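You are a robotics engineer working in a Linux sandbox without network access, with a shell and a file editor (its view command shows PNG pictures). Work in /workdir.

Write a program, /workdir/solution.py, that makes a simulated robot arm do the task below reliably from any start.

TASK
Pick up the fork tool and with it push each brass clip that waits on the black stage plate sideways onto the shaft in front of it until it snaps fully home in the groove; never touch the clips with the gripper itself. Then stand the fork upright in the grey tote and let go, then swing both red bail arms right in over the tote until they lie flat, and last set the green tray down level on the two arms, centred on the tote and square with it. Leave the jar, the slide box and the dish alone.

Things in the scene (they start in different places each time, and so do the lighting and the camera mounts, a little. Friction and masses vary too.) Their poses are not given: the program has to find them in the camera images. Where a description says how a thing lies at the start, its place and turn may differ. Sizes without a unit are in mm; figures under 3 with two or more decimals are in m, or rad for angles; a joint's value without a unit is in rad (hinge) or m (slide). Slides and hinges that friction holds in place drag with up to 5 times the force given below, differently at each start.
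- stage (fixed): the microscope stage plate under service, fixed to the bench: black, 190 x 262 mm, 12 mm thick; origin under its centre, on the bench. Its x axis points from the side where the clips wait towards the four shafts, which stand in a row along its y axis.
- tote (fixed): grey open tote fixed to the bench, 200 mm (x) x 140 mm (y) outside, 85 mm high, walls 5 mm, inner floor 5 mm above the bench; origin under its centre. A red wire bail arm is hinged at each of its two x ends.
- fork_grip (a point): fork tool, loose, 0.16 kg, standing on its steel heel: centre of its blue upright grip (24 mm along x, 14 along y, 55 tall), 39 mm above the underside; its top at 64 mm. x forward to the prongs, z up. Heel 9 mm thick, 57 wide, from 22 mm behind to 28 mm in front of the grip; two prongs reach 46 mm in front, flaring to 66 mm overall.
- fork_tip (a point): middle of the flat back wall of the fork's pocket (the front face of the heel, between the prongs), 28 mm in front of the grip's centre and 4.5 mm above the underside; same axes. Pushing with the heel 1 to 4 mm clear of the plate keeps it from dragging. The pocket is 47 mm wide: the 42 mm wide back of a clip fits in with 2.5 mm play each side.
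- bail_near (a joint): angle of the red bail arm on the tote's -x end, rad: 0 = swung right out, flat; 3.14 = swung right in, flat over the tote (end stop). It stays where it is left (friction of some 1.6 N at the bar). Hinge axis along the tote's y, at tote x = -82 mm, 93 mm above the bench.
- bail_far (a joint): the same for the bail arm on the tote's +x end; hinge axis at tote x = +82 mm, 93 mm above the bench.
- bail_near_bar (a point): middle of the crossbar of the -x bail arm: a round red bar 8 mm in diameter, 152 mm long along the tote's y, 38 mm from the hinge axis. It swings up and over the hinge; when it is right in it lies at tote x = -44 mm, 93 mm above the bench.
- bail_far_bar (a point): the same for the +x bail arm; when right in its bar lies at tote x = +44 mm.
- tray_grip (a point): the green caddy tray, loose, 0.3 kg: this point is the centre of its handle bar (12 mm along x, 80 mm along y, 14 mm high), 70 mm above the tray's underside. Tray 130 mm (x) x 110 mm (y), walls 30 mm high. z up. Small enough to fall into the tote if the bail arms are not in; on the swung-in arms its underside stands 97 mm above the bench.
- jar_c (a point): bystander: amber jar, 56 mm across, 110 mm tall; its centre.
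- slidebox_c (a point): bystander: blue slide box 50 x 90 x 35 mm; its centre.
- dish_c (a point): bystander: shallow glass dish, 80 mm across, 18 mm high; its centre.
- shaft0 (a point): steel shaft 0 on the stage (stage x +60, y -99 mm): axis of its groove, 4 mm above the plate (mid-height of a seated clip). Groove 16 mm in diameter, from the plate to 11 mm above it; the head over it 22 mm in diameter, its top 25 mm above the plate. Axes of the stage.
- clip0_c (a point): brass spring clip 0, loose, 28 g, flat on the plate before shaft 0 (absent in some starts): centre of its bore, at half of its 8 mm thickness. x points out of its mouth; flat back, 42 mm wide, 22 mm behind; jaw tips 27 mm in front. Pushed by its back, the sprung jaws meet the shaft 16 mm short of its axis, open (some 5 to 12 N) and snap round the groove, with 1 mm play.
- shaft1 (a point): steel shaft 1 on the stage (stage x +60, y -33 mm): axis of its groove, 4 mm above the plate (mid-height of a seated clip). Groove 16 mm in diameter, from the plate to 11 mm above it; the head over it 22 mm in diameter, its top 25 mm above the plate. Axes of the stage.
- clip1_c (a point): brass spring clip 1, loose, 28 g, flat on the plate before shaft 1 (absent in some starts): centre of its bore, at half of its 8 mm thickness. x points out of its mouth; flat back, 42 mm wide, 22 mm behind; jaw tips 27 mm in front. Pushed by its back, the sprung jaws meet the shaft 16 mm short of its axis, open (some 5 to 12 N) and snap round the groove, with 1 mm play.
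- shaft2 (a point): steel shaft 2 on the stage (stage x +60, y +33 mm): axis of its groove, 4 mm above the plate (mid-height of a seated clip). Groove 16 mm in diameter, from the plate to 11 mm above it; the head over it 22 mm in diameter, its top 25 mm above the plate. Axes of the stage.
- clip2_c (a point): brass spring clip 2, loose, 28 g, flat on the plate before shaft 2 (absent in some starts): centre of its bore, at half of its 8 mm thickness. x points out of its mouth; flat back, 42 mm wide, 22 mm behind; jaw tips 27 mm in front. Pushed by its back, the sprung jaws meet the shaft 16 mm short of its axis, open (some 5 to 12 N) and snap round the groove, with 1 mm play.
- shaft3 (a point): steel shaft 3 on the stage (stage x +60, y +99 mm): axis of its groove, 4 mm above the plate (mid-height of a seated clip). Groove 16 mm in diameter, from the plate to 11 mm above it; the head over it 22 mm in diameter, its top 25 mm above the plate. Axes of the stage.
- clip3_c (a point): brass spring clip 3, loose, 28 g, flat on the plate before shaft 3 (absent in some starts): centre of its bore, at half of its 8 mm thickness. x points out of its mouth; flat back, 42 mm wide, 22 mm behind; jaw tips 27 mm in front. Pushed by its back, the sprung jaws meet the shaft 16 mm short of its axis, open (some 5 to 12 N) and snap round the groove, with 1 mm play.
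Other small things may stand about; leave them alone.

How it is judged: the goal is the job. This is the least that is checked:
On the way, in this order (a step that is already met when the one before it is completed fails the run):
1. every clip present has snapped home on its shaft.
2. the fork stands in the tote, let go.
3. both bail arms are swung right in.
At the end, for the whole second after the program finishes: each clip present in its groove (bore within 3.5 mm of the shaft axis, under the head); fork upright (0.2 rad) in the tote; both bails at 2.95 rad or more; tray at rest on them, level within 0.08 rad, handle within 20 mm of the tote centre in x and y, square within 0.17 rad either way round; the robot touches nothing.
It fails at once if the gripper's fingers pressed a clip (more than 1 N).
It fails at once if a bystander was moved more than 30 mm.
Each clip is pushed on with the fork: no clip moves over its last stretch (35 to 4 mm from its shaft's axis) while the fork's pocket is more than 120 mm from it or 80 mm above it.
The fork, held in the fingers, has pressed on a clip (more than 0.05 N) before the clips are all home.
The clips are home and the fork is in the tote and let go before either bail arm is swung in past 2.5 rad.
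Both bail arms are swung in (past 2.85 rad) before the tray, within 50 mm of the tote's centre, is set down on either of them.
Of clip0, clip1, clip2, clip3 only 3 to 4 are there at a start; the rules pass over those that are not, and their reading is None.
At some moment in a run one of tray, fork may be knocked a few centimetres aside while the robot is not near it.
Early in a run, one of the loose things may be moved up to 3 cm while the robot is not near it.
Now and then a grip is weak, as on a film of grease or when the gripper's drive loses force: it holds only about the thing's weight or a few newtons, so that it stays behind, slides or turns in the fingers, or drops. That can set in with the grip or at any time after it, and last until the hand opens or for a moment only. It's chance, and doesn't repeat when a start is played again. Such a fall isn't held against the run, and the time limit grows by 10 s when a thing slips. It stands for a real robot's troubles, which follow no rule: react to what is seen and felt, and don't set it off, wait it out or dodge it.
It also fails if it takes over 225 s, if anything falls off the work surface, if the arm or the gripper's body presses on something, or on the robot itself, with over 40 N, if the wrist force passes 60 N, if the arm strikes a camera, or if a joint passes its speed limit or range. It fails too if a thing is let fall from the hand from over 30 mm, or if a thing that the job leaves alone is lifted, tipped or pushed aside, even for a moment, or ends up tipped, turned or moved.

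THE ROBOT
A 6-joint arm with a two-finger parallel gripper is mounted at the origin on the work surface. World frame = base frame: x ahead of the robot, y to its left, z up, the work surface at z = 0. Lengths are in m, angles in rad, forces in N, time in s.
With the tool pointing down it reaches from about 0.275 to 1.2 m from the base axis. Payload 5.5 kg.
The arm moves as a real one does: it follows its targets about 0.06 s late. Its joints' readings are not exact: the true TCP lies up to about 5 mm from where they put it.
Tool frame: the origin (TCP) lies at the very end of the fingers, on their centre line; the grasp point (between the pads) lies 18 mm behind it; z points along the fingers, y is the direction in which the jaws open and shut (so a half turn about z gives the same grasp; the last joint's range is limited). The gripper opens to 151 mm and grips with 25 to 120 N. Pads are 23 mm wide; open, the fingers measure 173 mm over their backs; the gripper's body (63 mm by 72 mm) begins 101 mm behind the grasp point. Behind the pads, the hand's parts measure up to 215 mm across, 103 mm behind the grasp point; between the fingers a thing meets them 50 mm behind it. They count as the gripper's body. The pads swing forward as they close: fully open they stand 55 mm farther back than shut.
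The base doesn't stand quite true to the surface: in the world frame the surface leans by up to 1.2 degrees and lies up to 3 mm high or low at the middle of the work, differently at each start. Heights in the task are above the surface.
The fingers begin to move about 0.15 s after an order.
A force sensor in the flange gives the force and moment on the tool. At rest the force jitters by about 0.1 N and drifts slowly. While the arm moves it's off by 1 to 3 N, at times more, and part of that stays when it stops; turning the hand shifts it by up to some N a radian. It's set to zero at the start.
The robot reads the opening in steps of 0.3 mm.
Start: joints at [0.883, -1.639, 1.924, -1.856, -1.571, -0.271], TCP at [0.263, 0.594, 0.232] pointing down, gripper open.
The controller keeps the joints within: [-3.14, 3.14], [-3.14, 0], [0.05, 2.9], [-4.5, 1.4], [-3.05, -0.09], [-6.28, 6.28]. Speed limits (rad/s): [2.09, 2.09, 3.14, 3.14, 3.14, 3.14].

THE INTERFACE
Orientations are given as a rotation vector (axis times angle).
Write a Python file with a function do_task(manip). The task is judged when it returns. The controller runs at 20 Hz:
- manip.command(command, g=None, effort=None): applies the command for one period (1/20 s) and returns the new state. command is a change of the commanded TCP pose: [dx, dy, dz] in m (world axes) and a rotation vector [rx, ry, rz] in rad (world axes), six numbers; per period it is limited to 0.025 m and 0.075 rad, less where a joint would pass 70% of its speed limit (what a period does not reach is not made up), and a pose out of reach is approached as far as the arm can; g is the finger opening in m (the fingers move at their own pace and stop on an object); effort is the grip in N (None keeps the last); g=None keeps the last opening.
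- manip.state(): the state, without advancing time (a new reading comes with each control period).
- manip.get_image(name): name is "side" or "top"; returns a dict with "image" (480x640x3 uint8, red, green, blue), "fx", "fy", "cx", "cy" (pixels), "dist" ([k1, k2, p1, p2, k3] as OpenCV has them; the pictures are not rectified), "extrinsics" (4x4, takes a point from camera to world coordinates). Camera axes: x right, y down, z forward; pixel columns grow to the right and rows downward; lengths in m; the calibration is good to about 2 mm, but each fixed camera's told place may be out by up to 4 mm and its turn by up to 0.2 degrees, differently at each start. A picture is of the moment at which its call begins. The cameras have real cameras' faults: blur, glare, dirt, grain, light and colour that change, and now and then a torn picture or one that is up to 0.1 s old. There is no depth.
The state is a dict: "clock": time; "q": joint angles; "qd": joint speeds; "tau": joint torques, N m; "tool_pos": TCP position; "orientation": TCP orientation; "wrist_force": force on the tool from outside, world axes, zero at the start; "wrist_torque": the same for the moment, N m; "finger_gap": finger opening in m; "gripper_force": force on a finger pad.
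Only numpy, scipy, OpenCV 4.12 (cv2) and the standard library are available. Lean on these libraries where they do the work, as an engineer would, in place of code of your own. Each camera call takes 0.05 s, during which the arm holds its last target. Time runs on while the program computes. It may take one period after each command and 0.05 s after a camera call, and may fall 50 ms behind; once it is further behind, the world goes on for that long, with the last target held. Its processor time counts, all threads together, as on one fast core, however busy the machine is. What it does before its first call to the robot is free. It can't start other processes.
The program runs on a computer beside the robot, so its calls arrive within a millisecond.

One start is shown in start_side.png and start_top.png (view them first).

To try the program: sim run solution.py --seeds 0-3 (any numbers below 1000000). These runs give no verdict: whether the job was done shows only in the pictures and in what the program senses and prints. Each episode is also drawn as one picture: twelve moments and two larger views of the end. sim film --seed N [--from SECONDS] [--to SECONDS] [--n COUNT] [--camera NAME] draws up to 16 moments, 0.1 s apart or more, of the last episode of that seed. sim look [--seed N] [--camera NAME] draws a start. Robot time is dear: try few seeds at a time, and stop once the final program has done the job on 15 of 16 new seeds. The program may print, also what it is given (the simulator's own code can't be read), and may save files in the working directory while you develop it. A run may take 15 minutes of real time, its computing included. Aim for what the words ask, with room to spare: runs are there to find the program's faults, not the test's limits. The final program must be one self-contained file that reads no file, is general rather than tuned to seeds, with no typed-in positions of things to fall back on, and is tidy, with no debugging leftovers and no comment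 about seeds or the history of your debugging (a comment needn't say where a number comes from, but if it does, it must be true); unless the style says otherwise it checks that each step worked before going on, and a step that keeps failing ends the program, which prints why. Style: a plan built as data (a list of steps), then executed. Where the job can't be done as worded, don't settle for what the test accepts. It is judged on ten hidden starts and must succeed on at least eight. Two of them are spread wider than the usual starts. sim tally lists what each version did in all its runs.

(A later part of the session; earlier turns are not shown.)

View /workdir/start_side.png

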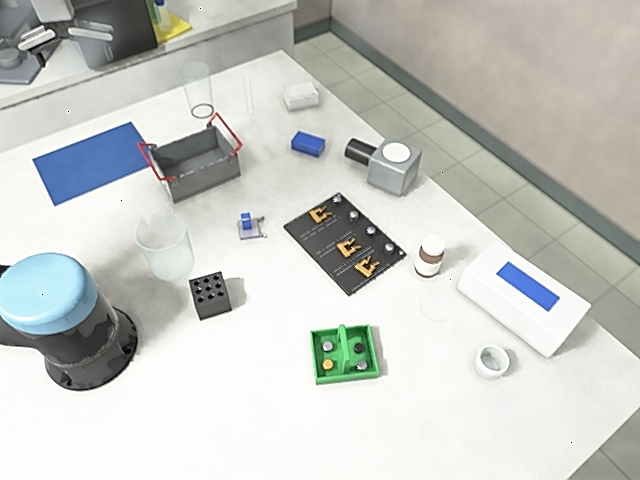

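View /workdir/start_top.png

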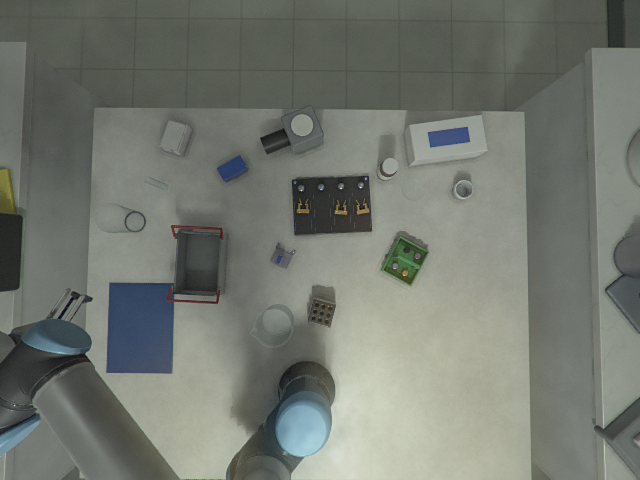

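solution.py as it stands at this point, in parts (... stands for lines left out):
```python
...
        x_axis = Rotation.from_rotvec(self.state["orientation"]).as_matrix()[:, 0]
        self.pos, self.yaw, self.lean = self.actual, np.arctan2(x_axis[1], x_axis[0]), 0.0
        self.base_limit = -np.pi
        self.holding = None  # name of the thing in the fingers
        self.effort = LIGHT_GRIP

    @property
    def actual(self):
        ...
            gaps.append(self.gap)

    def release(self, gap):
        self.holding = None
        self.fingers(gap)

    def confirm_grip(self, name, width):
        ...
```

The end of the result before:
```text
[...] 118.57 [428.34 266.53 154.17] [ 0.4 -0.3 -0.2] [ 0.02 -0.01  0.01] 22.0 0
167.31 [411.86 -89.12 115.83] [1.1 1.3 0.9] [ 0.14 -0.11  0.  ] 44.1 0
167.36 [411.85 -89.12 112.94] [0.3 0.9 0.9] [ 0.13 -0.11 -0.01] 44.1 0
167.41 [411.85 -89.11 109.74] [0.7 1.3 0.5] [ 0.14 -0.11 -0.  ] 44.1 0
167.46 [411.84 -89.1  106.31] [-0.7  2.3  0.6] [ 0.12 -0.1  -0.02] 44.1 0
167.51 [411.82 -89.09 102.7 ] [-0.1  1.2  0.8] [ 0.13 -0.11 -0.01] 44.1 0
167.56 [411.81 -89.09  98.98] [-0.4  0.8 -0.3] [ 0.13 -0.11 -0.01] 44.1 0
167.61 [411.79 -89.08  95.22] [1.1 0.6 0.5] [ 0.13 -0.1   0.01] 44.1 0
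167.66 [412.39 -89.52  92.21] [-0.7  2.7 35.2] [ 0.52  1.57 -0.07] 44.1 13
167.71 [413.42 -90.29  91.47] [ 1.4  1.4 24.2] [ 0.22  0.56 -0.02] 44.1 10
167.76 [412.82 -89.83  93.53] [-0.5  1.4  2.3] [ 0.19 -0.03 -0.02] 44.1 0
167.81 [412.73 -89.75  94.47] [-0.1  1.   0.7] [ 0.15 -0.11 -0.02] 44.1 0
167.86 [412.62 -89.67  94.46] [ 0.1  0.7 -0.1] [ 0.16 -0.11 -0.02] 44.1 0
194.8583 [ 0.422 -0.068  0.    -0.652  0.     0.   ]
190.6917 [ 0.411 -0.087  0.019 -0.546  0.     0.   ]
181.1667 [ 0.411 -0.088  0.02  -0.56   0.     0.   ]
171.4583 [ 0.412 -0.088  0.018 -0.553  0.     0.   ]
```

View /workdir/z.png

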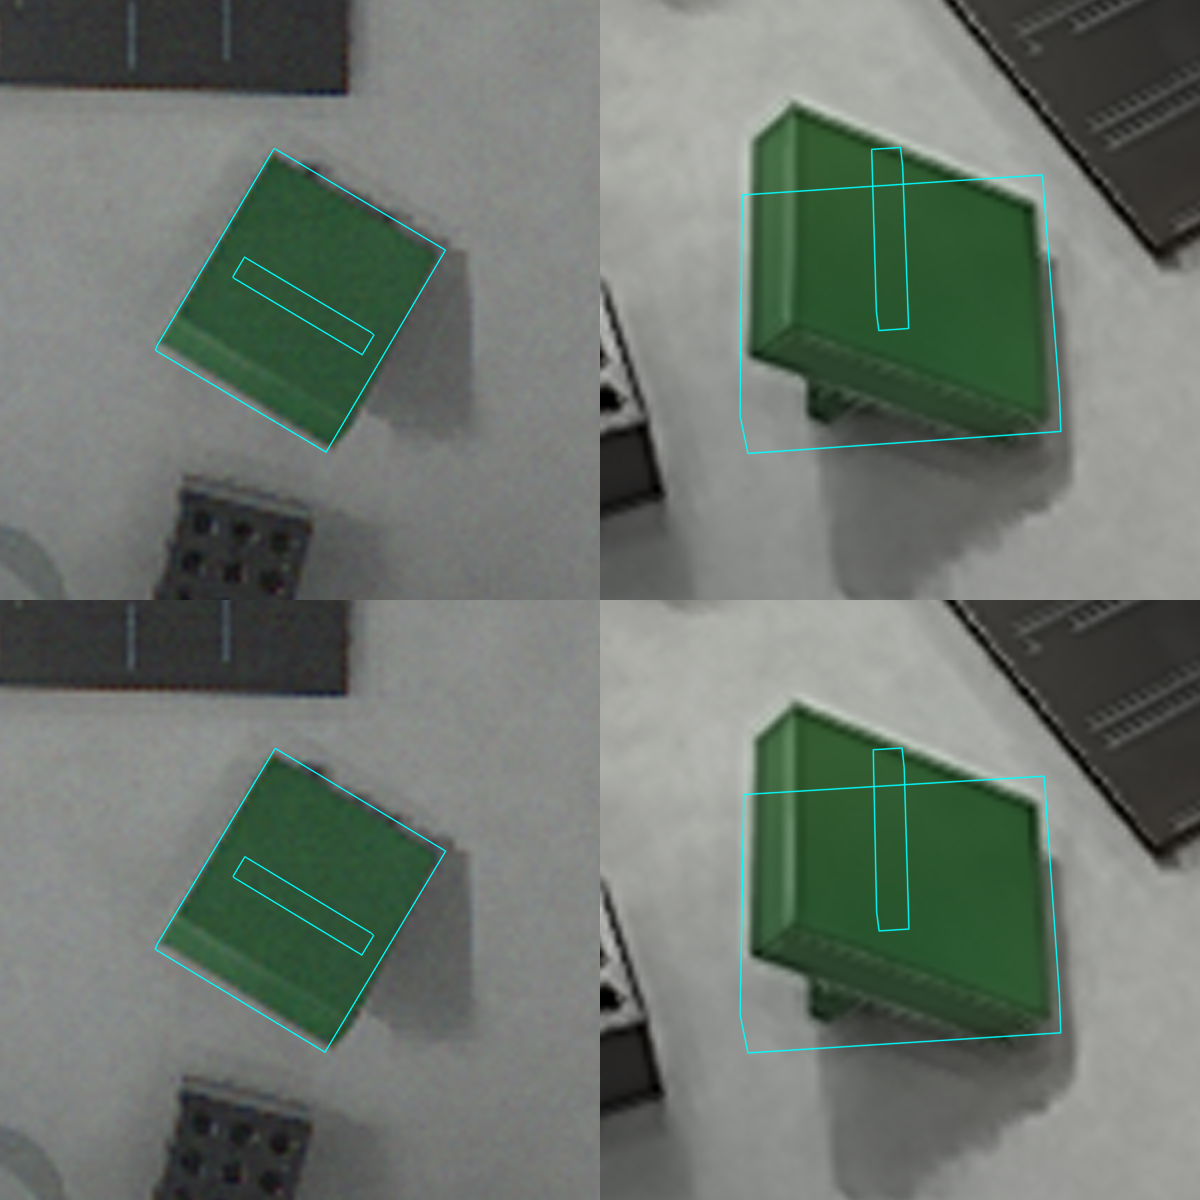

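```bash
cd /workdir; python3 - <<'E'
s=open('solution.py').read()
def rep(a,b,n=1):
    global s
    assert s.count(a)==n,(s.count(a),a)
    s=s.replace(a,b)
rep('''        self.holding = None
        self.fingers(gap)
''','''        self.holding = None
        self.fingers(max(gap, self.gap))
''')
open('solution.py','w').write(s)
E
awk 'length>110' solution.py; sed -n 1,420p solution.py
```

```bash
cd /workdir; sed -n '/^# -* the job/,$p' solution.py
```

```text
        if lean > max(for_clips, 0.3) or base_angle(grip + WRIST * hand_axis(yaw, lean)) < self.arm.base_limit:
"""Seat the brass clips with the fork, stow the fork, swing the bails in, set the tray on them.

Things are found by fitting their outlines to both cameras' pictures. The last millimetres
are found by touch. If a tall glass stands where the arm's shoulder would sweep, the base's turn
is limited and the hand leans to reach what lies beyond. PLAN, at the end, lists the steps and
where to resume when one fails.
Units are m, rad, N and s; a pose is (x, y, z, yaw).
"""
from collections import Counter, deque
from typing import Callable, NamedTuple

import cv2
import numpy as np
from scipy.ndimage import maximum_filter
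from scipy.optimize import least_squares, linear_sum_assignment
from scipy.spatial.transform import Rotation

MM = 1e-3

# ---------------------------------------------------------------- geometry

def turn(yaw):
    c, s = np.cos(yaw), np.sin(yaw)
    return np.array([[c, -s, 0.0], [s, c, 0.0], [0.0, 0.0, 1.0]])


def place(pose, points):
    """World coordinates of points given in the frame pose = (x, y, z, yaw)."""
    return np.asarray(points, float) @ turn(pose[3]).T + pose[:3]


def local(pose, points):
    """The inverse of place()."""
    return (np.asarray(points, float) - pose[:3]) @ turn(pose[3])


def wrap(angle, period=2 * np.pi):
    return (angle + period / 2) % period - period / 2


def prism(outline, z0, z1):
    """Corners (m) of an upright prism given in mm."""
    return np.array([(x, y, z) for z in (z0, z1) for x, y in outline]) * MM


def box(x0, x1, half_y, z0, z1):
    return prism([(x0, -half_y), (x1, -half_y), (x1, half_y), (x0, half_y)], z0, z1)


def rod(a, b, radius):
    """Points on a round rod from a to b."""
    axis = (b - a) / np.linalg.norm(b - a)
    u = np.cross(axis, np.eye(3)[np.argmin(np.abs(axis))])
    u /= np.linalg.norm(u)
    t = np.arange(8)[:, None] * np.pi / 4
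    ring = radius * (np.cos(t) * u + np.sin(t) * np.cross(axis, u))
    return np.vstack([a + ring, b + ring])


def both_sides(parts):
    return parts + [p * (1, -1, 1) for p in parts]


# Shapes are lists of convex parts, each with its origin on its underside.
PLATE_TOP = 12 * MM
STAGE = [box(-95, 95, 131, 0, 12)]
SHAFTS = np.array([(60, y, 12) for y in (-99, -33, 33, 99)]) * MM
HEADS = [rod(s + (0, 0, 11 * MM), s + (0, 0, 25 * MM), 11 * MM) for s in SHAFTS]
CLIP = [box(-22, -10, 21, 5, 8)] + both_sides([  # the bright upper part only
    prism([(-10, 10), (8, 10), (8, 18), (-10, 18)], 5, 8),
    prism([(7, 7), (27, 13), (26, 17), (6, 11)], 5, 8)])
GRIP = [box(-12, 12, 7, 9, 64)]
PRONG = [(28, 23.5), (35, 23.5), (46, 29), (44.5, 33), (35, 28.5), (28, 28.5)]
HEEL_OUTLINE = [(-22, 28.5), (-22, -28.5)] + [(x, -y) for x, y in PRONG[::-1]] + PRONG
TRAY = [box(-65, 65, 55, 0, 30), box(-6, 6, 40, 63, 77), box(-3, 3, 40, 0, 63)]
HINGE_X, HINGE_Z, BAIL_ARM, BAR_HALF, BAR_RADIUS = np.array([82, 93, 38, 76, 4]) * MM


def bar_centre(end, angle):
    """Middle of a bail's crossbar in the tote's frame; end is -1 or +1."""
    return np.array([end * (HINGE_X + BAIL_ARM * np.cos(angle)), 0.0,
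                     HINGE_Z + BAIL_ARM * np.sin(angle)])


def bail_shape(end, angle):
    side = np.array([0.0, BAR_HALF, 0.0])
    bar, hinge = bar_centre(end, angle), np.array([end * HINGE_X, 0.0, HINGE_Z])
    return [rod(bar - side, bar + side, BAR_RADIUS)] + both_sides(
        [rod(hinge + side, bar + side, BAR_RADIUS)])


def posed(shape, pose):
    return [place(pose, part) for part in shape]


def arm_capsules(state):
    """The arm as (from, to, radius) capsules, from UR10e kinematics."""
    links = zip(state["q"], (0.1807, 0, 0, 0.17415, 0.11985, 0.11655),
                (0, -0.6127, -0.57155, 0, 0, 0), (np.pi / 2, 0, 0, np.pi / 2, -np.pi / 2, 0))
    axes, points = turn(np.pi), [np.zeros(3)]
    for q, d, a, twist in links:
        points.append(points[-1] + d * axes[:, 2] + a * (axes @ turn(q))[:, 0])
        axes = axes @ turn(q) @ Rotation.from_rotvec([twist, 0, 0]).as_matrix()
    _, shoulder, elbow, wrist1, wrist2, wrist3, flange = points
    out = (wrist2 - wrist1) / np.linalg.norm(wrist2 - wrist1)
    tip, along, across = state["tool_pos"], axes[:, 2], axes[:, 1]
    knuckle = tip - 0.07 * along
    spread = across * (0.015 + state["finger_gap"] / 2)
    return [(points[0], shoulder + (0, 0, 0.05), 0.10),
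            (shoulder + 0.176 * out, elbow + 0.176 * out, 0.09),
            (elbow + 0.04 * out, wrist1 + 0.04 * out, 0.07),
            (wrist1, wrist2, 0.065), (wrist2, wrist3, 0.07),
            (wrist3 - 0.03 * along, flange + 0.03 * along, 0.06), (flange, knuckle - 0.03 * along, 0.05),
            (knuckle - spread, knuckle + spread, 0.04),
            (knuckle - spread, tip - 0.012 * along - 0.6 * spread, 0.02),
            (knuckle + spread, tip - 0.012 * along + 0.6 * spread, 0.02)]


# ---------------------------------------------------------------- vision

def blur(image, sigma):
    return cv2.GaussianBlur(image, (0, 0), sigma, borderType=cv2.BORDER_REPLICATE)


def sample(image, uv):
    uv = uv.astype(np.float32)
    return cv2.remap(image, uv[..., 0], uv[..., 1], cv2.INTER_LINEAR)


class View:
    """A camera's picture as colour cues, with what the arm hides masked out."""

    def __init__(self, shots, shift, capsules):
        info = shots[0]
        self.focal = np.array([info["fx"], info["fy"]])
        self.centre = np.array([info["cx"], info["cy"]])
        self.dist = info["dist"]
        self.axes = info["extrinsics"][:3, :3]
        self.eye = info["extrinsics"][:3, 3] + shift

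        # The mean without each pixel's extremes removes grain and a torn picture.
        stack = np.stack([shot["image"] for shot in shots])
        total = stack.sum(0, dtype=np.float32) - stack.max(0) - stack.min(0)
        self.visible = np.ones(total.shape[:2], np.float32)
        for a, b, radius in capsules:
            balls = np.linspace(a, b, 2 + int(2 * np.linalg.norm(b - a) / radius))
            for (u, v), depth in zip(self.project(balls), (balls - self.eye) @ self.axes[:, 2]):
                if depth > 0.15 and abs(u) + abs(v) < 3000:
                    cv2.circle(self.visible, (int(u), int(v)),
                               int(radius * self.focal[0] / depth), 0.0, -1)
        middle = np.s_[140:380:4, 140:500:4]
        bench = np.median(total[middle][self.visible[middle] > 0], axis=0)
        r, g, b = cv2.split(total / bench)
        value = np.maximum(np.maximum(r, g), b)
        self.cues = {"grey": (r + g + b) / 3,
                     "dark": np.clip(1 - value, 0, 1),
                     "brass": np.minimum(r, 1.3 * g) - b,
                     "blue": (b - np.maximum(r, g)) / (value + 0.3),
                     "red": np.clip((r - g - np.abs(g - b) / 2) / (value + 0.3), 0, 1),
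                     "green": np.clip((g - np.maximum(r, b)) / (value + 0.15), 0, 0.25)}

    def project(self, points):
        p = (points - self.eye) @ self.axes
        x, y = p[..., 0] / p[..., 2], p[..., 1] / p[..., 2]
        k1, k2, p1, p2, k3 = self.dist
        r2 = np.minimum(x * x + y * y, 1.5)
        gain = 1 + r2 * (k1 + r2 * (k2 + r2 * k3))
        return np.stack([x * gain + 2 * p1 * x * y + p2 * (r2 + 2 * x * x),
                         y * gain + 2 * p2 * x * y + p1 * (r2 + 2 * y * y)], -1) * self.focal + self.centre

    def sees(self, points):
        """The share of the points that the arm does not hide."""
        return sample(self.visible, self.project(np.reshape(points, (1, -1, 3)))).mean()


def draw(outlines, size, covers=()):
    """Anti-aliased picture of the convex hulls of 2-D point sets, less those of covers."""
    canvas = np.zeros((4 * size[1], 4 * size[0]), np.uint8)
    for group, ink in ((outlines, 255), (covers, 0)):
        for uv in group:
            hull = cv2.convexHull(np.round((4 * uv + 1.5) * 16).astype(np.int32))
            cv2.fillConvexPoly(canvas, hull, ink, shift=4)
    return cv2.resize(canvas, size, interpolation=cv2.INTER_AREA).astype(np.float32) / 255


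class Plan:
    """A level grid about a frame, on which the cameras' cues are merged."""

    def __init__(self, views, frame, half, cell):
        xs, ys = (np.arange(-h, h, cell) for h in half)
        x, y = np.meshgrid(xs, ys)
        self.frame, self.cell, self.views = frame, cell, views
        self.points = place(frame, np.dstack([x, y, 0 * x]))
        self.pixels = [view.project(self.points) for view in views]

    def merge(self, images):
        weights = [sample(view.visible, uv) for view, uv in zip(self.views, self.pixels)]
        total = sum(w * sample(image, uv) for w, image, uv in zip(weights, images, self.pixels))
        return total / np.maximum(sum(weights), 0.5)

    def cue(self, name):
        return self.merge([view.cues[name] for view in self.views])

    def match(self, image, shape, yaws, soften=1.0, method=cv2.TM_CCOEFF):
        """For each cell the best correlation with a shape seen from above, and its yaw."""
        n = int(np.linalg.norm(np.vstack(shape)[:, :2], axis=1).max() / self.cell) + 1
        padded = cv2.copyMakeBorder(blur(image, soften), n, n, n, n, cv2.BORDER_REPLICATE)
        scores = []
        for yaw in yaws:
            outlines = [(part @ turn(yaw).T)[:, :2] / self.cell + n for part in shape]
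            template = blur(draw(outlines, (2 * n + 1, 2 * n + 1)), soften)
            scores.append(cv2.matchTemplate(padded, template, method))
        return np.max(scores, 0), self.frame[3] + np.asarray(yaws)[np.argmax(scores, 0)]

    def peaks(self, score, count, apart):
        """Indices of the highest cells that lie some way apart."""
        score = score.copy()
        for _ in range(count):
            index = np.unravel_index(np.argmax(score), score.shape)
            yield index
            score[np.linalg.norm(self.points - self.points[index], axis=-1) < apart] = -np.inf


class Silhouette:
    """Compares the outline of a model with a colour cue, whatever the cue's contrast."""

    def __init__(self, views, cue, around, margin=8, covers=(), soften=0.8, background=4.0):
        self.soften, self.background, self.patches = soften, background, []
        points = np.vstack(around)
        for view in views:
            if view.sees(points) < 0.6:
                continue
            uv = view.project(points)
            lo = np.maximum(uv.min(0).astype(int) - margin, 0)
            hi = np.minimum(uv.max(0).astype(int) + margin + 1, view.visible.shape[::-1])
            window = np.s_[lo[1]:hi[1], lo[0]:hi[0]]
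            weight = view.visible[window]
            self.patches.append((view, lo, weight, [view.project(c) - lo for c in covers],
                                 self.normalised(view.cues[cue][window], weight)))

    def normalised(self, image, weight):
        fine, coarse = (blur(image * weight, s) / (blur(weight, s) + 1e-3)
                        for s in (self.soften, self.background))
        band = ((fine - coarse) * weight).ravel().astype(float)
        return band / (np.linalg.norm(band) + 1e-9)

    def residual(self, parts):
        cuts, points, out = np.cumsum([len(p) for p in parts])[:-1], np.vstack(parts), []
        for view, lo, weight, covers, seen in self.patches:
            drawn = draw(np.split(view.project(points) - lo, cuts), weight.shape[::-1], covers)
            out.append(self.normalised(blur(drawn, 0.6), weight) - seen)
        return np.concatenate(out)

    def score(self, parts):
        """Mean correlation over the cameras: 1 is a perfect match."""
        if not self.patches:
            return 0.0
        return 1 - np.sum(self.residual(parts) ** 2) / (2 * len(self.patches))

    def fit(self, model, start, steps):
        """Best parameters of model() near start, and their score; a zero step holds one."""
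        start, basis = np.array(start, float), np.diag(steps)[np.flatnonzero(steps)]
        if not self.patches:
            return start, 0.0

        def residual(x):
            return np.r_[self.residual(model(start + x @ basis)), 0.004 * x]

        def jacobian(x):
            return np.column_stack([residual(x + e / 2) - residual(x - e / 2) for e in np.eye(len(x))])

        x = least_squares(residual, np.zeros(len(basis)), jacobian, method="lm", x_scale=1.0,
                          ftol=1e-3, xtol=1e-2, max_nfev=12).x
        best = start + x @ basis
        return best, self.score(model(best))


def reach_plan(views, z, cell):
    """The bench in front of the robot, at height z."""
    return Plan(views, np.array([0.55, 0.0, z, 0.0]), (0.40, 0.68), cell)


def find_stage(views):
    """The stage's pose as each camera sees it, and the lower of their scores."""
    plan = reach_plan(views, PLATE_TOP, 6 * MM)
    score, yaw = plan.match(plan.cue("dark"), STAGE, np.radians(np.arange(-90, 90, 5)),
                            0.7, cv2.TM_CCOEFF_NORMED)
    brass = plan.cue("brass")
    brass = cv2.blur(np.clip(brass - blur(brass, 5), 0, None) ** 2, (25, 25))
    index = np.unravel_index(np.argmax(score * np.abs(brass) ** 0.25), score.shape)
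    guess = np.r_[plan.points[index][:2], 0.0, yaw[index]]
    fits = []
    for view in views:
        pose = guess
        for soften, background in ((2.0, 8.0), (0.8, 2.5)):
            outline = Silhouette([view], "dark", posed(STAGE, pose), 10, (), soften, background)
            pose, quality = outline.fit(lambda p: posed(STAGE, p), pose, [MM, MM, 0, 0.008])
        fits.append((pose, quality))
    poses = np.array([pose for pose, _ in fits])

    def shine(half_turn):
        return sum(sample(blur(view.cues["grey"], 1.5), view.project(
            place(pose + (0, 0, 0, half_turn), SHAFTS + (0, 0, 25 * MM))[None])).sum()
            for view, pose in zip(views, poses))

    poses[:, 3] = wrap(poses[0, 3] + max((0, np.pi), key=shine)) + poses[:, 3] - poses[0, 3]
    return poses, min(quality for _, quality in fits)


def find_clips(views, stage, known=()):
    """{shaft number: pose of its clip in the stage's frame}; known numbers are preferred."""
    plan = Plan(views, stage + (0, 0, 19 * MM, 0), (0.11, 0.145), 2 * MM)
    brass = plan.cue("brass")
    score, yaw = plan.match(brass - blur(brass, 15), CLIP, np.arange(-0.9, 0.91, 0.15))
    clips = []
    for index in plan.peaks(score, len(SHAFTS), 35 * MM):
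        guess = np.r_[plan.points[index][:2], stage[2] + PLATE_TOP, yaw[index]]
        outline = Silhouette(views, "brass", posed(CLIP, guess), 3, posed(HEADS, stage), 1.0)
        pose, quality = outline.fit(lambda p: posed(CLIP, p), guess, [MM, MM, 0, 0.05])
        if quality > 0.45:
            clips.append(np.r_[local(stage, pose[:3]), pose[3] - stage[3]])
    if not clips:
        return {}
    cost = np.abs(np.array(clips)[:, 1:2] - SHAFTS[:, 1])
    cost[:, list(known)] -= 25 * MM
    return {int(lane): clips[row] for row, lane in zip(*linear_sum_assignment(cost))}


def heel_edge_scores(view, poses):
    """How well the picture's edges follow the fork's heel and prongs at each pose."""
    corners = prism(HEEL_OUTLINE, 9, 9)[:len(HEEL_OUTLINE)]
    ends = np.roll(corners, -1, 0)
    pieces = [np.linspace(a, b, 1 + max(1, round(np.linalg.norm(b - a) / (4 * MM))))
              for a, b in zip(corners, ends)]
    tails, heads = (np.vstack([piece[part] for piece in pieces]) for part in (np.s_[:-1], np.s_[1:]))
    a, b = (view.project(np.array([place(pose, p) for pose in poses])) for p in (tails, heads))
    along = (b - a) / np.linalg.norm(b - a, axis=-1, keepdims=True)
    middle = (a + b) / 2
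    grey = blur(view.cues["grey"], 0.6)
    gx, gy = cv2.Sobel(grey, -1, 1, 0), cv2.Sobel(grey, -1, 0, 1)
    size = np.hypot(gx, gy)
    floor = np.mean(sample(size, middle)) ** 2 + 1e-9
    cos2, sin2 = (blur(t / (size ** 2 + floor), 0.6) * view.visible
                  for t in (gy * gy - gx * gx, -2 * gx * gy))
    weight = np.where(tails[:, 0] + heads[:, 0] > 57 * MM, 2.0, 1.0)
    agreement = (sample(cos2, middle) * (along[..., 0] ** 2 - along[..., 1] ** 2)
                 + sample(sin2, middle) * 2 * along[..., 0] * along[..., 1])
    return agreement @ weight / weight.sum()


def find_fork(views, near=None):
    """Pose of the standing fork, or None: its blue grip gives the place, its heel the turn."""
    plan = (reach_plan(views, 45 * MM, 4 * MM) if near is None else
            Plan(views, near + (0, 0, 45 * MM, 0), (0.08, 0.08), 2 * MM))
    ring = cv2.circle(np.zeros((29, 29), np.uint8), (14, 14), 14, 1)
    blues = [np.maximum(blur(view.cues["blue"], 1.5), 0) * view.visible for view in views]
    small_blue = plan.merge([np.sqrt(np.maximum(b - cv2.dilate(b, ring), 0)) for b in blues])
    best = (None, 0.0)
    for index in plan.peaks(small_blue, 3 if near is None else 1, 0.04):
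        guess = np.r_[plan.points[index] - (0, 0, 45 * MM), 0.0]
        outline = Silhouette(views, "blue", posed(GRIP, guess), 8, (), 1.0)
        if not outline.patches:
            continue
        steps = [MM, MM, MM * (len(outline.patches) > 1), 0.1]
        guess, _ = outline.fit(lambda p: posed(GRIP, p), guess, steps)
        yaws = np.radians(np.arange(0, 360, 3))
        nudges = np.array([(x, y, 0, 0) for x in (-1.5, 0, 1.5) for y in (-1.5, 0, 1.5)]) * MM
        poses = np.array([np.r_[guess[:3], yaw] + nudges for yaw in yaws])
        edges = np.mean([heel_edge_scores(patch[0], poses.reshape(-1, 4)).reshape(len(yaws), -1).max(1)
                         for patch in outline.patches], 0)
        grip = [outline.score(posed(GRIP, np.r_[guess[:3], yaw])) for yaw in yaws[:60:3]]
        total = edges + np.interp(yaws, yaws[:60:3], grip, period=np.pi)
        if total.max() > best[1]:
            best = (np.r_[guess[:3], wrap(yaws[np.argmax(total)])], total.max())
    return best[0] if best[1] > 0.7 else None


def tote_model(p):
    return posed(bail_shape(-1, p[4]) + bail_shape(1, p[5]), p)


def find_tote(views):
    """The tote's pose from its two bails, their angles, and the score."""
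    guess = np.array([0, 0, 0, 0, 0.7, 0.7])
    plan = reach_plan(views, bar_centre(1, guess[4])[2], 6 * MM)
    red = plan.merge([cv2.morphologyEx(v.cues["red"], cv2.MORPH_TOPHAT, np.ones((7, 7))) for v in views])
    score, yaw = plan.match(red, tote_model(guess), np.radians(np.arange(-90, 90, 6)), 1.3)
    index = np.unravel_index(np.argmax(score), score.shape)
    guess[:4] = *plan.points[index][:2], 0.0, yaw[index]
    for soften in (2.5, 0.8):
        outline = Silhouette(views, "red", tote_model(guess), 10, (), soften, 4 * soften)
        guess, quality = outline.fit(tote_model, guess, [MM, MM, MM, 0.01, 0.04, 0.04])
    return guess[:4], {-1: guess[4], 1: guess[5]}, quality


def tilted(p, points):
    """place() for p = (x, y, z, yaw, roll, pitch)."""
    return place(p, Rotation.from_rotvec([p[4], p[5], 0.0]).apply(points))


def find_tray(views, heights):
    """(x, y, z, yaw, roll, pitch) of the tray, which stands near one of the heights, or None."""
    def model(p):
        return [tilted(p, part) for part in TRAY]

    def fit(start, tilt_step):
        outline = Silhouette(views, "green", model(start), 14, (), 1.5, 6.0)
        stereo = len(outline.patches) > 1
        return outline.fit(model, start, [MM, MM, MM * stereo, 0.02] + [tilt_step * stereo] * 2)

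    fits = []
    for z in heights:
        plan = reach_plan(views, z + 20 * MM, 6 * MM)
        score, yaw = plan.match(plan.cue("green"), TRAY, np.radians(np.arange(-90, 90, 10)))
        index = np.unravel_index(np.argmax(score), score.shape)
        fits += [fit(np.r_[plan.points[index][:2], z, yaw[index] + quarter, 0, 0], 0.0)
                 for quarter in (0, np.pi / 2)]
    level, quality = max(fits, key=lambda found: found[1])
    leaning, leaning_quality = fit(level, 0.03)
    if max(quality, leaning_quality) < 0.35:
```

```text
# ---------------------------------------------------------------- the job

TRAVEL_Z = 0.21                            # of the grasp point, clear of all the hand passes over
GRIP_LENGTH, GRIP_WIDTH, BAR_WIDTH, HANDLE_WIDTH = np.array([24, 14, 8, 12]) * MM
FORK_HOLD, TRAY_HOLD = 38 * MM, 68 * MM    # the grasp point above the underside of what is held
WALL_AHEAD, PRONGS_AHEAD = 28 * MM, 46 * MM
CLIP_BACK, HEAD_RADIUS = 22 * MM, 11 * MM
TOTE_FLOOR, TRAY_SEAT = 5 * MM, 97 * MM
HEEL_CLEARANCE = 2.3 * MM
PROBED_SHAFT = SHAFTS[2]                   # an inner one, away from things beside the stage
QUARTER = np.pi / 2


def in_mm(vector):
    return "(" + ", ".join(f"{v / MM:.1f}" for v in vector) + ") mm"


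class Sighting(NamedTuple):
    pose: np.ndarray
    views: list


class Job:
    """What is known of the scene, and the steps; each returns a line on how it went.

    The fork is worked with the jaws along its x axis and the hand leaning, if at all, to its left.
    """

    def __init__(self, manip):
        self.manip, self.arm = manip, Arm(manip)
        self.start = self.arm.pos.copy()
        self.shifts = {"top": np.zeros(3), "side": np.zeros(3)}  # corrections of the cameras' places
        self.stage = self.tote = None             # as seen
        self.felt_stage = self.felt_tote = None   # as the hand meets them
        self.fork = self.tray = None              # sightings; None when they are out of date
        self.doubted = np.full(2, np.inf)         # where a thing last seemed to have moved from
        self.clips, self.bails = {}, {}
        self.bails_in = set()
        self.last_touch = None                    # the fork's last touch of the plate
        self.fork_fetched = self.fork_stowed = False
        self.glass_top = 0.0

    # ---- looking

    def look(self):
        """The views from the top and from the side."""
        self.arm.settle()
        shots = [[self.manip.get_image(name) for name in self.shifts] for _ in range(5)]
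        capsules = arm_capsules(self.arm.state)
        return [View(series, shift, capsules) for series, shift in zip(zip(*shots), self.shifts.values())]

    def stand_back(self, share):
        """Withdraw to some share of the way from the tote to the start, and look."""
        above_tote = np.r_[self.tote[:2], TRAVEL_Z]
        self.arm.rise(TRAVEL_Z)
        self.arm.move(above_tote + share * (self.start - above_tote), lean=0.0)
        return self.look()

    def confirm_place(self, name, sighting, cue, shape):
        """A last look from close by, in case the thing was knocked while the hand was away."""
        seen_twice = np.linalg.norm(sighting.pose[:2] - self.doubted) < 3 * MM
        views = self.look()
        if not (seen_twice or has_stayed(sighting.views, views, cue, shape, sighting.pose)):
            self.doubted = sighting.pose[:2]
            raise Fault(f"the {name} is no longer where it was seen")

    def survey(self):
        self.shifts = {name: np.zeros(3) for name in self.shifts}
        views = self.look()
        poses, quality = find_stage(views)
        if quality < 0.15 or np.linalg.norm(poses[0, :2] - poses[1, :2]) > 0.03:
            raise Fault("the cameras do not agree on the stage")
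        # Each camera is moved so that both see the stage in the same place.
        self.stage = np.average(poses, 0, weights=(0.7, 0.3))
        for name, view, pose in zip(self.shifts, views, poses):
            self.shifts[name] += (self.stage - pose)[:3]
            view.eye = view.eye + (self.stage - pose)[:3]
        self.clips = find_clips(views, self.stage)
        if len(self.clips) < 3:
            raise Fault(f"only {len(self.clips)} clips are seen")
        self.tote, self.bails, quality = find_tote(views)
        if quality < 0.45:
            raise Fault("the tote is not seen")
        self.felt_stage, self.felt_tote = self.stage + (0, 0, FORK_HOLD, 0), self.tote.copy()
        self.fork = Sighting(find_fork(views), views)
        glass = find_glass(views)
        if glass is not None:
            self.arm.base_limit = base_limit(*glass, self.arm.state["q"][0])
            self.glass_top = glass[0][2]
        return (f"clips {sorted(self.clips)}, bails at {self.bails[-1]:.2f} and {self.bails[1]:.2f} rad, "
                f"the base may turn to {self.arm.base_limit:.2f} rad")

    def update_clips(self, views):
        seen = find_clips(views, self.stage, self.clips)
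        self.clips.update(seen)
        return seen

    def waiting_clips(self):
        return [lane for lane, clip in self.clips.items()
                if np.linalg.norm(clip[:2] - SHAFTS[lane, :2]) > 7 * MM]

    def in_tote(self, fork):
        return fork is not None and np.all(np.abs(local(self.tote, fork[:3])[:2]) < (85 * MM, 55 * MM))

    def fork_seen_in_tote(self, views):
        """Only the top camera sees the tote's floor."""
        return self.in_tote(find_fork(views[:1], near=self.tote + (0, 0, TOTE_FLOOR, 0)))

    # ---- taking the fork

    def locate_fork(self):
        if self.fork_stowed:
            return None
        if self.fork is None:
            self.let_go_of_fork()
            views = self.stand_back(0.7)
            self.update_clips(views)
            pose = find_fork(views)
            elsewhere = pose is not None and not self.in_tote(pose)
            if not (self.waiting_clips() or elsewhere) and self.fork_seen_in_tote(views):
                self.fork_stowed = True
                return "it already stands in the tote"
            self.fork = Sighting(pose, views)
        if self.fork.pose is None:
            self.fork = None
            raise Fault("the fork is not seen standing anywhere")
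        return f"at {in_mm(self.fork.pose[:2])}, turned {self.fork.pose[3]:.2f} rad"

    def fork_grip(self):
        """Where the sighted fork is to be held."""
        x, y, _, _ = self.fork.pose
        on_plate = np.all(np.abs(local(self.stage, (x, y, 0))[:2]) < STAGE[0].max(0)[:2])
        return np.array([x, y, FORK_HOLD + PLATE_TOP * on_plate])

    def working_lean(self):
        """The lean for the waiting clips, or None if the fork cannot be taken so where it stands."""
        rear = [place(self.stage, (self.behind_clips() - 15 * MM, self.clips[lane][1] - 15 * MM, 0))
                for lane in self.waiting_clips()]
        for_clips = self.arm.lean_to_reach(rear + [self.stage[:3]], self.stage[3] + QUARTER)
        if for_clips > 0.8:
            raise Fault("the clips are out of reach unless the shoulder sweeps the glass")
        grip, yaw = self.fork_grip(), self.fork.pose[3] + QUARTER
        lean = max(for_clips, self.arm.lean_to_reach(grip, yaw))
        if lean > max(for_clips, 0.3) or base_angle(grip + WRIST * hand_axis(yaw, lean)) < self.arm.base_limit:
            return None
        return None if self.cramped(yaw, lean) > 0 and not self.fork_fetched else lean

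    def cramped(self, yaw, lean):
        """By how much the open hand at the fork would come too near the tote and its bails."""
        hand = attitude(yaw, lean).apply([(x, y, z) for x in (-0.031, 0.031) for z in (0.03, 0.06, 0.09)
                                          for y in np.linspace(-0.06, 0.06, 5)])
        outside = np.abs(local(self.tote, self.fork_grip() + hand)[:, :2]) - (0.124, 0.08)
        return max(0.0, 10 * MM - outside.max(1).min())

    def take_fork(self, quarters, lean):
        """Grasp the sighted fork across its width (quarters = 0) or length (1), and lift it."""
        arm, grip, sighting = self.arm, self.fork_grip(), self.fork
        self.fork = None
        width = (GRIP_WIDTH, GRIP_LENGTH)[quarters]
        arm.tick(gap=width + 25 * MM)
        arm.move(np.r_[grip[:2], TRAVEL_Z], sighting.pose[3] + quarters * QUARTER, lean)
        arm.move(grip + 0.12 * UP)
        self.confirm_place("fork", sighting, "blue", GRIP)
        arm.move(grip + 60 * MM * UP)
        arm.move(grip, speed=0.08, limit=10.0)
        self.felt_stage = self.stage + (0, 0, FORK_HOLD, 0)
        arm.grasp("fork", width, 120)
        arm.rise(arm.pos[2] + 52 * MM, speed=0.12)
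        arm.wait(3)
        arm.expect_firm_grip()

    def fetch_fork(self):
        """Stand the fork behind the stage if it cannot be taken for work where it is."""
        if self.fork_stowed or self.working_lean() is not None:
            return None
        arm = self.arm
        options = []
        for quarters in (0, 1):
            yaw = self.fork.pose[3] + quarters * QUARTER
            lean = arm.lean_to_reach(self.fork_grip(), yaw)
            if lean < 1.05:
                options.append((self.cramped(yaw, lean), lean, quarters))
        if not options:
            raise Fault("the fork is out of reach unless the shoulder sweeps the glass")
        _, lean, quarters = min(options)
        yaw = self.stage[3] + quarters * QUARTER
        spots = [place(self.stage, (-0.153, y, FORK_HOLD)) for y in np.arange(-0.03, 0.2, 0.01)]
        spot = next((spot for spot in spots if arm.lean_to_reach(spot, yaw) <= lean), spots[-1])
        self.take_fork(quarters, lean)
        arm.move(np.r_[spot[:2], arm.pos[2]], yaw, speed=0.2)
        self.let_go_of_fork()
        self.fork_fetched = True
        return f"moved to {in_mm(spot[:2])}, leaning {lean:.2f} rad"

    def pick_fork(self):
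        if self.fork_stowed:
            return None
        lean = self.working_lean()
        if lean is None:
            raise Fault("the fork cannot be taken where it stands")
        self.take_fork(1, lean)
        return f"held, leaning {lean:.2f} rad"

    def let_go_of_fork(self):
        """If the fingers still have the fork, stand it down, well onto the plate if it is there."""
        arm = self.arm
        if arm.holding:
            arm.holding = None
            x, y, z = local(self.felt_stage, arm.pos)
            on_plate = x > -0.125 and abs(y) < 0.12
            if on_plate:
                arm.move(place(self.felt_stage, (np.clip(x, -78 * MM, -50 * MM), y, z)), speed=0.05)
            arm.set_down(FORK_HOLD + PLATE_TOP * on_plate - 6 * MM)
        arm.release(GRIP_LENGTH + 22 * MM)

    # ---- the clips

    def fork_to(self, x=None, y=None, z=None, **options):
        """Move the fork's grip in the stage's frame; z is the height of its underside."""
        here = local(self.felt_stage, self.arm.pos)
        target = [old if new is None else new for old, new in zip(here, (x, y, z))]
        self.arm.move(place(self.felt_stage, target), self.stage[3] + QUARTER, **options)

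    def fork_touch(self, direction, distance, speed, what):
        self.arm.expect_firm_grip()
        spot = self.arm.touch(turn(self.stage[3]) @ direction, distance, speed)
        if spot is None:
            raise Slip(f"the fork did not feel {what}")
        return local(self.felt_stage, spot)

    def touch_plate(self):
        """Feel the plate under the fork and hover just clear of it."""
        here = local(self.felt_stage, self.arm.pos)
        if self.last_touch is None:
            expected, tolerance, speed = PLATE_TOP, 9 * MM, 13 * MM
        else:
            expected, speed = self.last_touch[2], 7 * MM
            tolerance = 2 * MM + 0.025 * np.linalg.norm(here[:2] - self.last_touch[:2])
        self.last_touch = self.fork_touch(DOWN, here[2] - expected + tolerance, speed, "the plate")
        if self.last_touch[2] > expected + tolerance:
            raise Slip("the fork met the plate too soon")
        self.hover(HEEL_CLEARANCE)

    def hover(self, clearance):
        self.fork_to(z=self.last_touch[2] + clearance, speed=0.03, limit=10.0)

    def behind_clips(self):
        """Stage x of the fork's grip at which the prongs pass behind every waiting clip."""
        backs = [place(self.clips[lane], CLIP[0])[:, 0].min() for lane in self.waiting_clips()]
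        return min(backs + [-15 * MM]) - PRONGS_AHEAD - 6 * MM

    def feel_stage(self):
        """Find the plate's height and then, with the pocket around a shaft's head, its place."""
        if not self.waiting_clips():
            return None
        shaft, self.last_touch = PROBED_SHAFT, None
        self.arm.rise(self.felt_stage[2] + PLATE_TOP + 36 * MM, speed=0.1)
        self.fork_to(self.behind_clips() - 6 * MM, shaft[1], speed=0.25)
        self.update_clips(self.look())
        self.fork_to(self.behind_clips() - 6 * MM, z=PLATE_TOP + 40 * MM, speed=0.15)
        self.touch_plate()

        self.hover(14.5 * MM)  # over the clips, level with the heads
        against_head = shaft[0] - HEAD_RADIUS - WALL_AHEAD
        self.fork_to(against_head - 12 * MM, speed=0.12, limit=10.0)
        x = self.fork_touch((1, 0, 0), 25 * MM, 10 * MM, "the shaft")[0]
        self.fork_to(x - 1.5 * MM)
        left = self.fork_touch((0, 1, 0), 28 * MM, 12 * MM, "the shaft with its right prong")[1]
        self.fork_to(y=left - 21 * MM, speed=0.08)
        right = self.fork_touch((0, -1, 0), 13 * MM, 12 * MM, "the shaft with its left prong")[1]
        error = np.array([x - against_head, (left + right) / 2 - shaft[1], 0.0])
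        self.felt_stage[:3] += turn(self.stage[3]) @ error
        self.fork_to(y=shaft[1], speed=0.1)
        self.fork_to(self.behind_clips(), speed=0.2)
        error[2] = self.last_touch[2] - PLATE_TOP
        return f"felt {in_mm(error)} from where it was seen"

    def seat_clip(self, lane):
        if lane not in self.waiting_clips():
            return None
        shaft = SHAFTS[lane]
        self.fork_to(self.behind_clips(), speed=0.15)
        self.hover(6 * MM)
        back = place(self.clips[lane], (-CLIP_BACK, 0, 0))
        # The flared prongs allow a path nearer the lane's middle, clear of the next clip.
        self.fork_to(y=back[1] + np.clip(shaft[1] - back[1], -3 * MM, 3 * MM), speed=0.15, limit=10.0)
        self.touch_plate()

        # Gather the clip in the pocket and line it up while its jaws are short of the shaft.
        home = shaft[0] - CLIP_BACK - WALL_AHEAD
        lined_up = home - 30 * MM
        self.fork_to(min(back[0] - WALL_AHEAD + 3 * MM, lined_up), speed=0.05, limit=10.0)
        self.fork_to(lined_up, shaft[1], speed=0.04, limit=10.0)
        self.touch_plate()

        short = self.press_home(home)
        self.fork_to(home - 30 * MM, speed=0.08)
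        self.fork_to(self.behind_clips(), z=self.last_touch[2] + 6 * MM, speed=0.15)
        if lane not in self.update_clips(self.look()) and short < 3 * MM:
            self.clips[lane] = np.r_[shaft, 0.0]  # hidden from here; seen later from over the tote
        if lane in self.waiting_clips():
            raise (Slip if short < 3 * MM else Fault)("the clip is not home")
        return (f"stop felt {-short / MM:+.1f} mm from where it should be, "
                f"clip seen {in_mm(self.clips[lane][:2] - shaft[:2])} from the shaft")

    def press_home(self, home):
        """Push to the stop, giving way sideways and upwards; how far short of home it ended."""
        arm, axes = self.arm, turn(self.stage[3])
        arm.tare()
        while True:
            short = home - local(self.felt_stage, arm.actual)[0]
            load = arm.load @ axes
            if -load[0] > (10.0 if short < 2 * MM else 26.0):
                arm.stop()
                return short
            if short < -5 * MM:
                raise Slip("the fork gave way in the fingers")
            give = np.clip(beyond(load, 2.5) * (0, 0.04 * MM, 0.01 * MM), (0, -0.4 * MM, 0), 0.4 * MM)
            forward = (15 if short > 3 * MM else 7) * MM * PERIOD
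            arm.tick(axes @ (give + (forward, 0, 0)))

    def carry_fork_to_tote(self):
        """With the fork over the tote both cameras see the whole stage."""
        if self.fork_stowed:
            return None
        arm = self.arm
        aside = -20 * MM * np.tan(arm.lean)  # leaves a leaning hand more room at the rim
        arm.rise(0.19, speed=0.2)
        arm.move(np.r_[place(self.tote, (0, aside, 0))[:2], 0.19], self.tote[3] + QUARTER, speed=0.3)
        seen = self.update_clips(self.look())
        if self.waiting_clips():
            raise Fault(f"clips {self.waiting_clips()} are not home")
        return f"clips {sorted(seen)} are seen home"

    def stand_fork(self):
        if self.fork_stowed:
            return None
        arm = self.arm
        standing = np.r_[arm.pos[:2], self.tote[2] + TOTE_FLOOR + FORK_HOLD]
        arm.move(standing + 42 * MM * UP, speed=0.15, limit=10.0)
        floor = arm.set_down(standing[2] - 8 * MM)
        arm.release(GRIP_LENGTH + 20 * MM)
        arm.rise(0.13, speed=0.15)
        felt = floor is not None and floor < standing[2] + 12 * MM
        seen = self.fork_seen_in_tote(self.stand_back(0.5))
        if not (felt or seen):
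            raise Slip("the fork does not stand in the tote")
        self.fork_stowed = True
        return f"floor felt: {felt}, fork seen standing: {seen}"

    # ---- the bails

    def look_at_bails(self):
        views = self.stand_back(0.5)
        for end in self.bails:
            self.bails[end] = find_bail(views, self.tote, end)[0]
        return views

    def swing_bail(self, end):
        if end in self.bails_in:
            return None
        arm = self.arm
        if self.bails[end] is None:
            arm.release(BAR_WIDTH + 14 * MM)
            self.look_at_bails()
        angle, self.bails[end] = self.bails[end], None
        self.grip_bar(end, angle)
        peak = self.follow_arc(end, angle)
        arm.release(BAR_WIDTH + 14 * MM)
        arm.rise(0.18)
        self.bails_in.add(end)
        return f"from {angle:.2f} rad to its stop, with at most {peak:.0f} N on the way"

    def grip_bar(self, end, angle):
        """Straddle the crossbar and close on it, letting it centre the hand."""
        arm, along = self.arm, turn(self.tote[3])[:, 0]
        bar = place(self.felt_tote, bar_centre(end, angle))
        arm.tick(gap=BAR_WIDTH + 22 * MM, effort=LIGHT_GRIP)
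        arm.rise(0.18)
        arm.move(np.r_[bar[:2], 0.18], self.tote[3] + QUARTER)
        arm.move(bar + (TIP + 12 * MM) * UP, speed=0.15, limit=10.0)
        rim = arm.touch(DOWN, 30 * MM, 10 * MM)  # beside a low bar one finger meets the tote's rim
        if rim is not None:
            arm.move(rim + 2 * MM * UP)
        arm.tare()
        for gap in np.r_[np.arange(arm.gap, 0, -1.2 * MM), np.zeros(5)]:
            push = beyond(arm.load @ along, 1.0)
            arm.tick(along * np.clip(0.05 * MM * push, -MM, MM), gap=gap)
        arm.confirm_grip("bail", BAR_WIDTH)
        if angle < 0.9:  # a bar this low cannot give way, so it shows where the tote is
            self.felt_tote[:3] += along * ((arm.pos - bar) @ along)

    def follow_arc(self, end, angle):
        """Take the gripped bar over the hinge and down to its stop; returns the largest load.

        While it is lifted the bar rolls towards the fingertips, so the hand rises by that much
        more. Over the top the fingers only cage the bar, and the hand takes it at a depth that
        keeps the fingertips off the fork at the end.
        """
        arm, axes = self.arm, turn(self.tote[3])
        peak = 0.0
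        while angle < np.pi + 0.45:
            load = arm.load @ axes
            if angle > np.pi - 0.35 and load[2] > 22.0:
                arm.stop()
                return peak
            if np.linalg.norm(load) > 42.0:
                arm.stop()
                raise Fault("the bail binds")
            peak = max(peak, np.linalg.norm(load))
            step = (0.8 if angle < np.pi - 0.25 else 0.3) * PERIOD
            lifting, caged, free = angle < 1.35, 1.2 < angle < 1.8, 1.45 < angle < 1.9
            depth = self.tote[2] + bar_centre(end, angle)[2] - (arm.pos[2] - TIP)
            lift = BAR_RADIUS * step * lifting + np.clip(depth - 11 * MM, -0.5 * MM, 0.5 * MM) * free
            spoke = np.array([end * np.cos(angle), 0.0, np.sin(angle)])
            give = beyond(load @ spoke, 2.0) * spoke * (0.04 * MM, 0, 0.015 * MM * lifting)
            arc = bar_centre(end, angle + step) - bar_centre(end, angle)
            arm.tick(axes @ (arc + give + lift * UP), gap=(BAR_WIDTH + 2 * MM) * caged)
            angle += step
        raise Slip("the bail's stop was not felt")

    def check_bails(self):
        views = self.look_at_bails()
        self.bails_in = {end for end in self.bails_in if self.bails[end] > 2.95}
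        angles = f"seen at {self.bails[-1]:.2f} and {self.bails[1]:.2f} rad"
        if len(self.bails_in) < 2:
            raise Fault(f"the bails are {angles}")
        self.tray = Sighting(find_tray(views, [0.0]), views)
        return angles

    # ---- the tray

    def pick_tray(self):
        arm = self.arm
        if self.tray is None:
            if arm.holding:
                arm.holding = None
                arm.set_down(TRAY_HOLD - 10 * MM)
            arm.release(HANDLE_WIDTH + 30 * MM)
            views = self.stand_back(0.7)
            self.tray = Sighting(find_tray(views, [0.0, self.tote[2] + TRAY_SEAT]), views)
        sighting, self.tray = self.tray, None
        if sighting.pose is None:
            raise Fault("the tray is not seen")
        handle = tilted(sighting.pose, TRAY_HOLD * UP)
        yaw, lean, twist = self.tray_grasp(handle, sighting.pose[3])
        beside = handle + (0, 0.02, 0.085)  # the side camera sees the tray past the fingers
        arm.tick(gap=HANDLE_WIDTH + 32 * MM + 75 * MM * abs(np.sin(twist)))
        arm.rise(beside[2])
        arm.move(np.r_[beside[:2], arm.pos[2]], yaw, lean)
        arm.move(beside)
        self.confirm_place("tray", sighting, "green", TRAY)
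        arm.move(handle + 55 * MM * UP)
        arm.move(handle, speed=0.08, limit=10.0)
        arm.grasp("tray", HANDLE_WIDTH, 60)
        arm.rise(TRAY_HOLD + max(self.tote[2] + TRAY_SEAT + 45 * MM, self.glass_top + 20 * MM), speed=0.18)
        arm.expect_firm_grip()
        return f"taken at {in_mm(sighting.pose[:3])}, leaning {lean:.2f} rad, twisted {twist:.2f} rad"

    def tray_grasp(self, handle, tray_yaw):
        """The hand's yaw and lean, and the twist by which the closing jaws will turn the tray.

        The hand leans along the handle; a twist points the lean more to where it is needed.
        """
        square = QUARTER + wrap(tray_yaw, np.pi)
        options = [(square + half + twist, self.arm.lean_to_reach(handle, square + half + twist), twist)
                   for half in (0, -np.pi) for twist in np.radians(np.arange(-45, 46, 3))]
        best = min(options, key=lambda option: option[1] ** 2 + (1.6 * option[2]) ** 2)
        if np.isinf(best[1]):
            raise Fault("the tray is out of reach unless the shoulder sweeps the glass")
        return best

    def set_tray_down(self):
        arm = self.arm
        seated = place(self.felt_tote, (0, 0, TRAY_SEAT + TRAY_HOLD))
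        arm.move(np.r_[seated[:2], arm.pos[2]], self.tote[3] + QUARTER, speed=0.3)
        arm.move(seated + 40 * MM * UP, speed=0.08, limit=8.0)
        height = arm.set_down(seated[2] - 12 * MM)
        arm.release(HANDLE_WIDTH + 26 * MM)
        arm.rise(seated[2] + 65 * MM, speed=0.12)
        if height is None:
            return "the bails were not felt"
        return f"bails felt {(height - seated[2]) / MM:+.1f} mm from their height"

    def check_tray(self):
        tray = find_tray(self.stand_back(1.0), [self.tote[2] + TRAY_SEAT])
        if tray is None:
            raise Fault("the tray is not seen on the tote")
        offset = local(self.tote, tray[:3]) - TRAY_SEAT * UP
        skew, tilt = wrap(tray[3] - self.tote[3], np.pi), np.hypot(*tray[4:])
        report = f"{in_mm(offset)} from its place, turned {skew:.2f} rad, tilted {tilt:.2f} rad"
        if np.abs(offset).max() > 12 * MM or abs(skew) > 0.1 or tilt > 0.08:
            raise Fault(f"the tray is {report}")
        return report


# ---------------------------------------------------------------- the plan

class Step(NamedTuple):
    name: str
    action: Callable
    args: tuple = ()
    after_fault: str = ""  # the step to resume at; by default this one
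    after_slip: str = ""   # the same after a Slip; by default as after any fault


FIND_FORK, FEEL_STAGE = "find the fork", "feel the stage"
NEAR_BAIL, PICK_TRAY, CHECK_TRAY = "swing the near bail in", "pick up the tray", "check the tray"
PLAN = [
    Step("survey the bench", Job.survey),
    Step(FIND_FORK, Job.locate_fork),
    Step("bring the fork within reach", Job.fetch_fork, after_fault=FIND_FORK),
    Step("check the fork's place", Job.locate_fork, after_fault=FIND_FORK),
    Step("pick up the fork", Job.pick_fork, after_fault=FIND_FORK),
    Step(FEEL_STAGE, Job.feel_stage, after_fault=FIND_FORK),
    *[Step(f"seat clip {lane}", Job.seat_clip, (lane,), FEEL_STAGE, FIND_FORK) for lane in (3, 2, 1, 0)],
    Step("check the clips", Job.carry_fork_to_tote, (), FEEL_STAGE, FIND_FORK),
    Step("stand the fork in the tote", Job.stand_fork, after_fault=FIND_FORK),
    Step(NEAR_BAIL, Job.swing_bail, (-1,)),
    Step("swing the far bail in", Job.swing_bail, (1,)),
    Step("check the bails", Job.check_bails, after_fault=NEAR_BAIL),
    Step(PICK_TRAY, Job.pick_tray),
    Step("set the tray on the bails", Job.set_tray_down, (), PICK_TRAY, CHECK_TRAY),
    Step(CHECK_TRAY, Job.check_tray, after_fault=PICK_TRAY),
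]
MAX_FAILURES = 4  # of any one step


def do_task(manip):
    job, failures, index = Job(manip), Counter(), 0
    names = [step.name for step in PLAN]

    def say(text):
        print(f"{job.arm.state['clock']:6.1f} s  {text}")

    while index < len(PLAN):
        step = PLAN[index]
        try:
            outcome = step.action(job, *step.args)
        except Fault as fault:
            failures[step.name] += 1
            if failures[step.name] >= MAX_FAILURES:
                say(f"giving up: '{step.name}' failed {MAX_FAILURES} times, at last because {fault}")
                return
            resume = isinstance(fault, Slip) and step.after_slip or step.after_fault or step.name
            say(f"{step.name} FAILED: {fault}; resuming at '{resume}'")
            index = names.index(resume)
        else:
            if outcome:
                say(f"{step.name}: {outcome}")
            index += 1
    say("the job is done")
```

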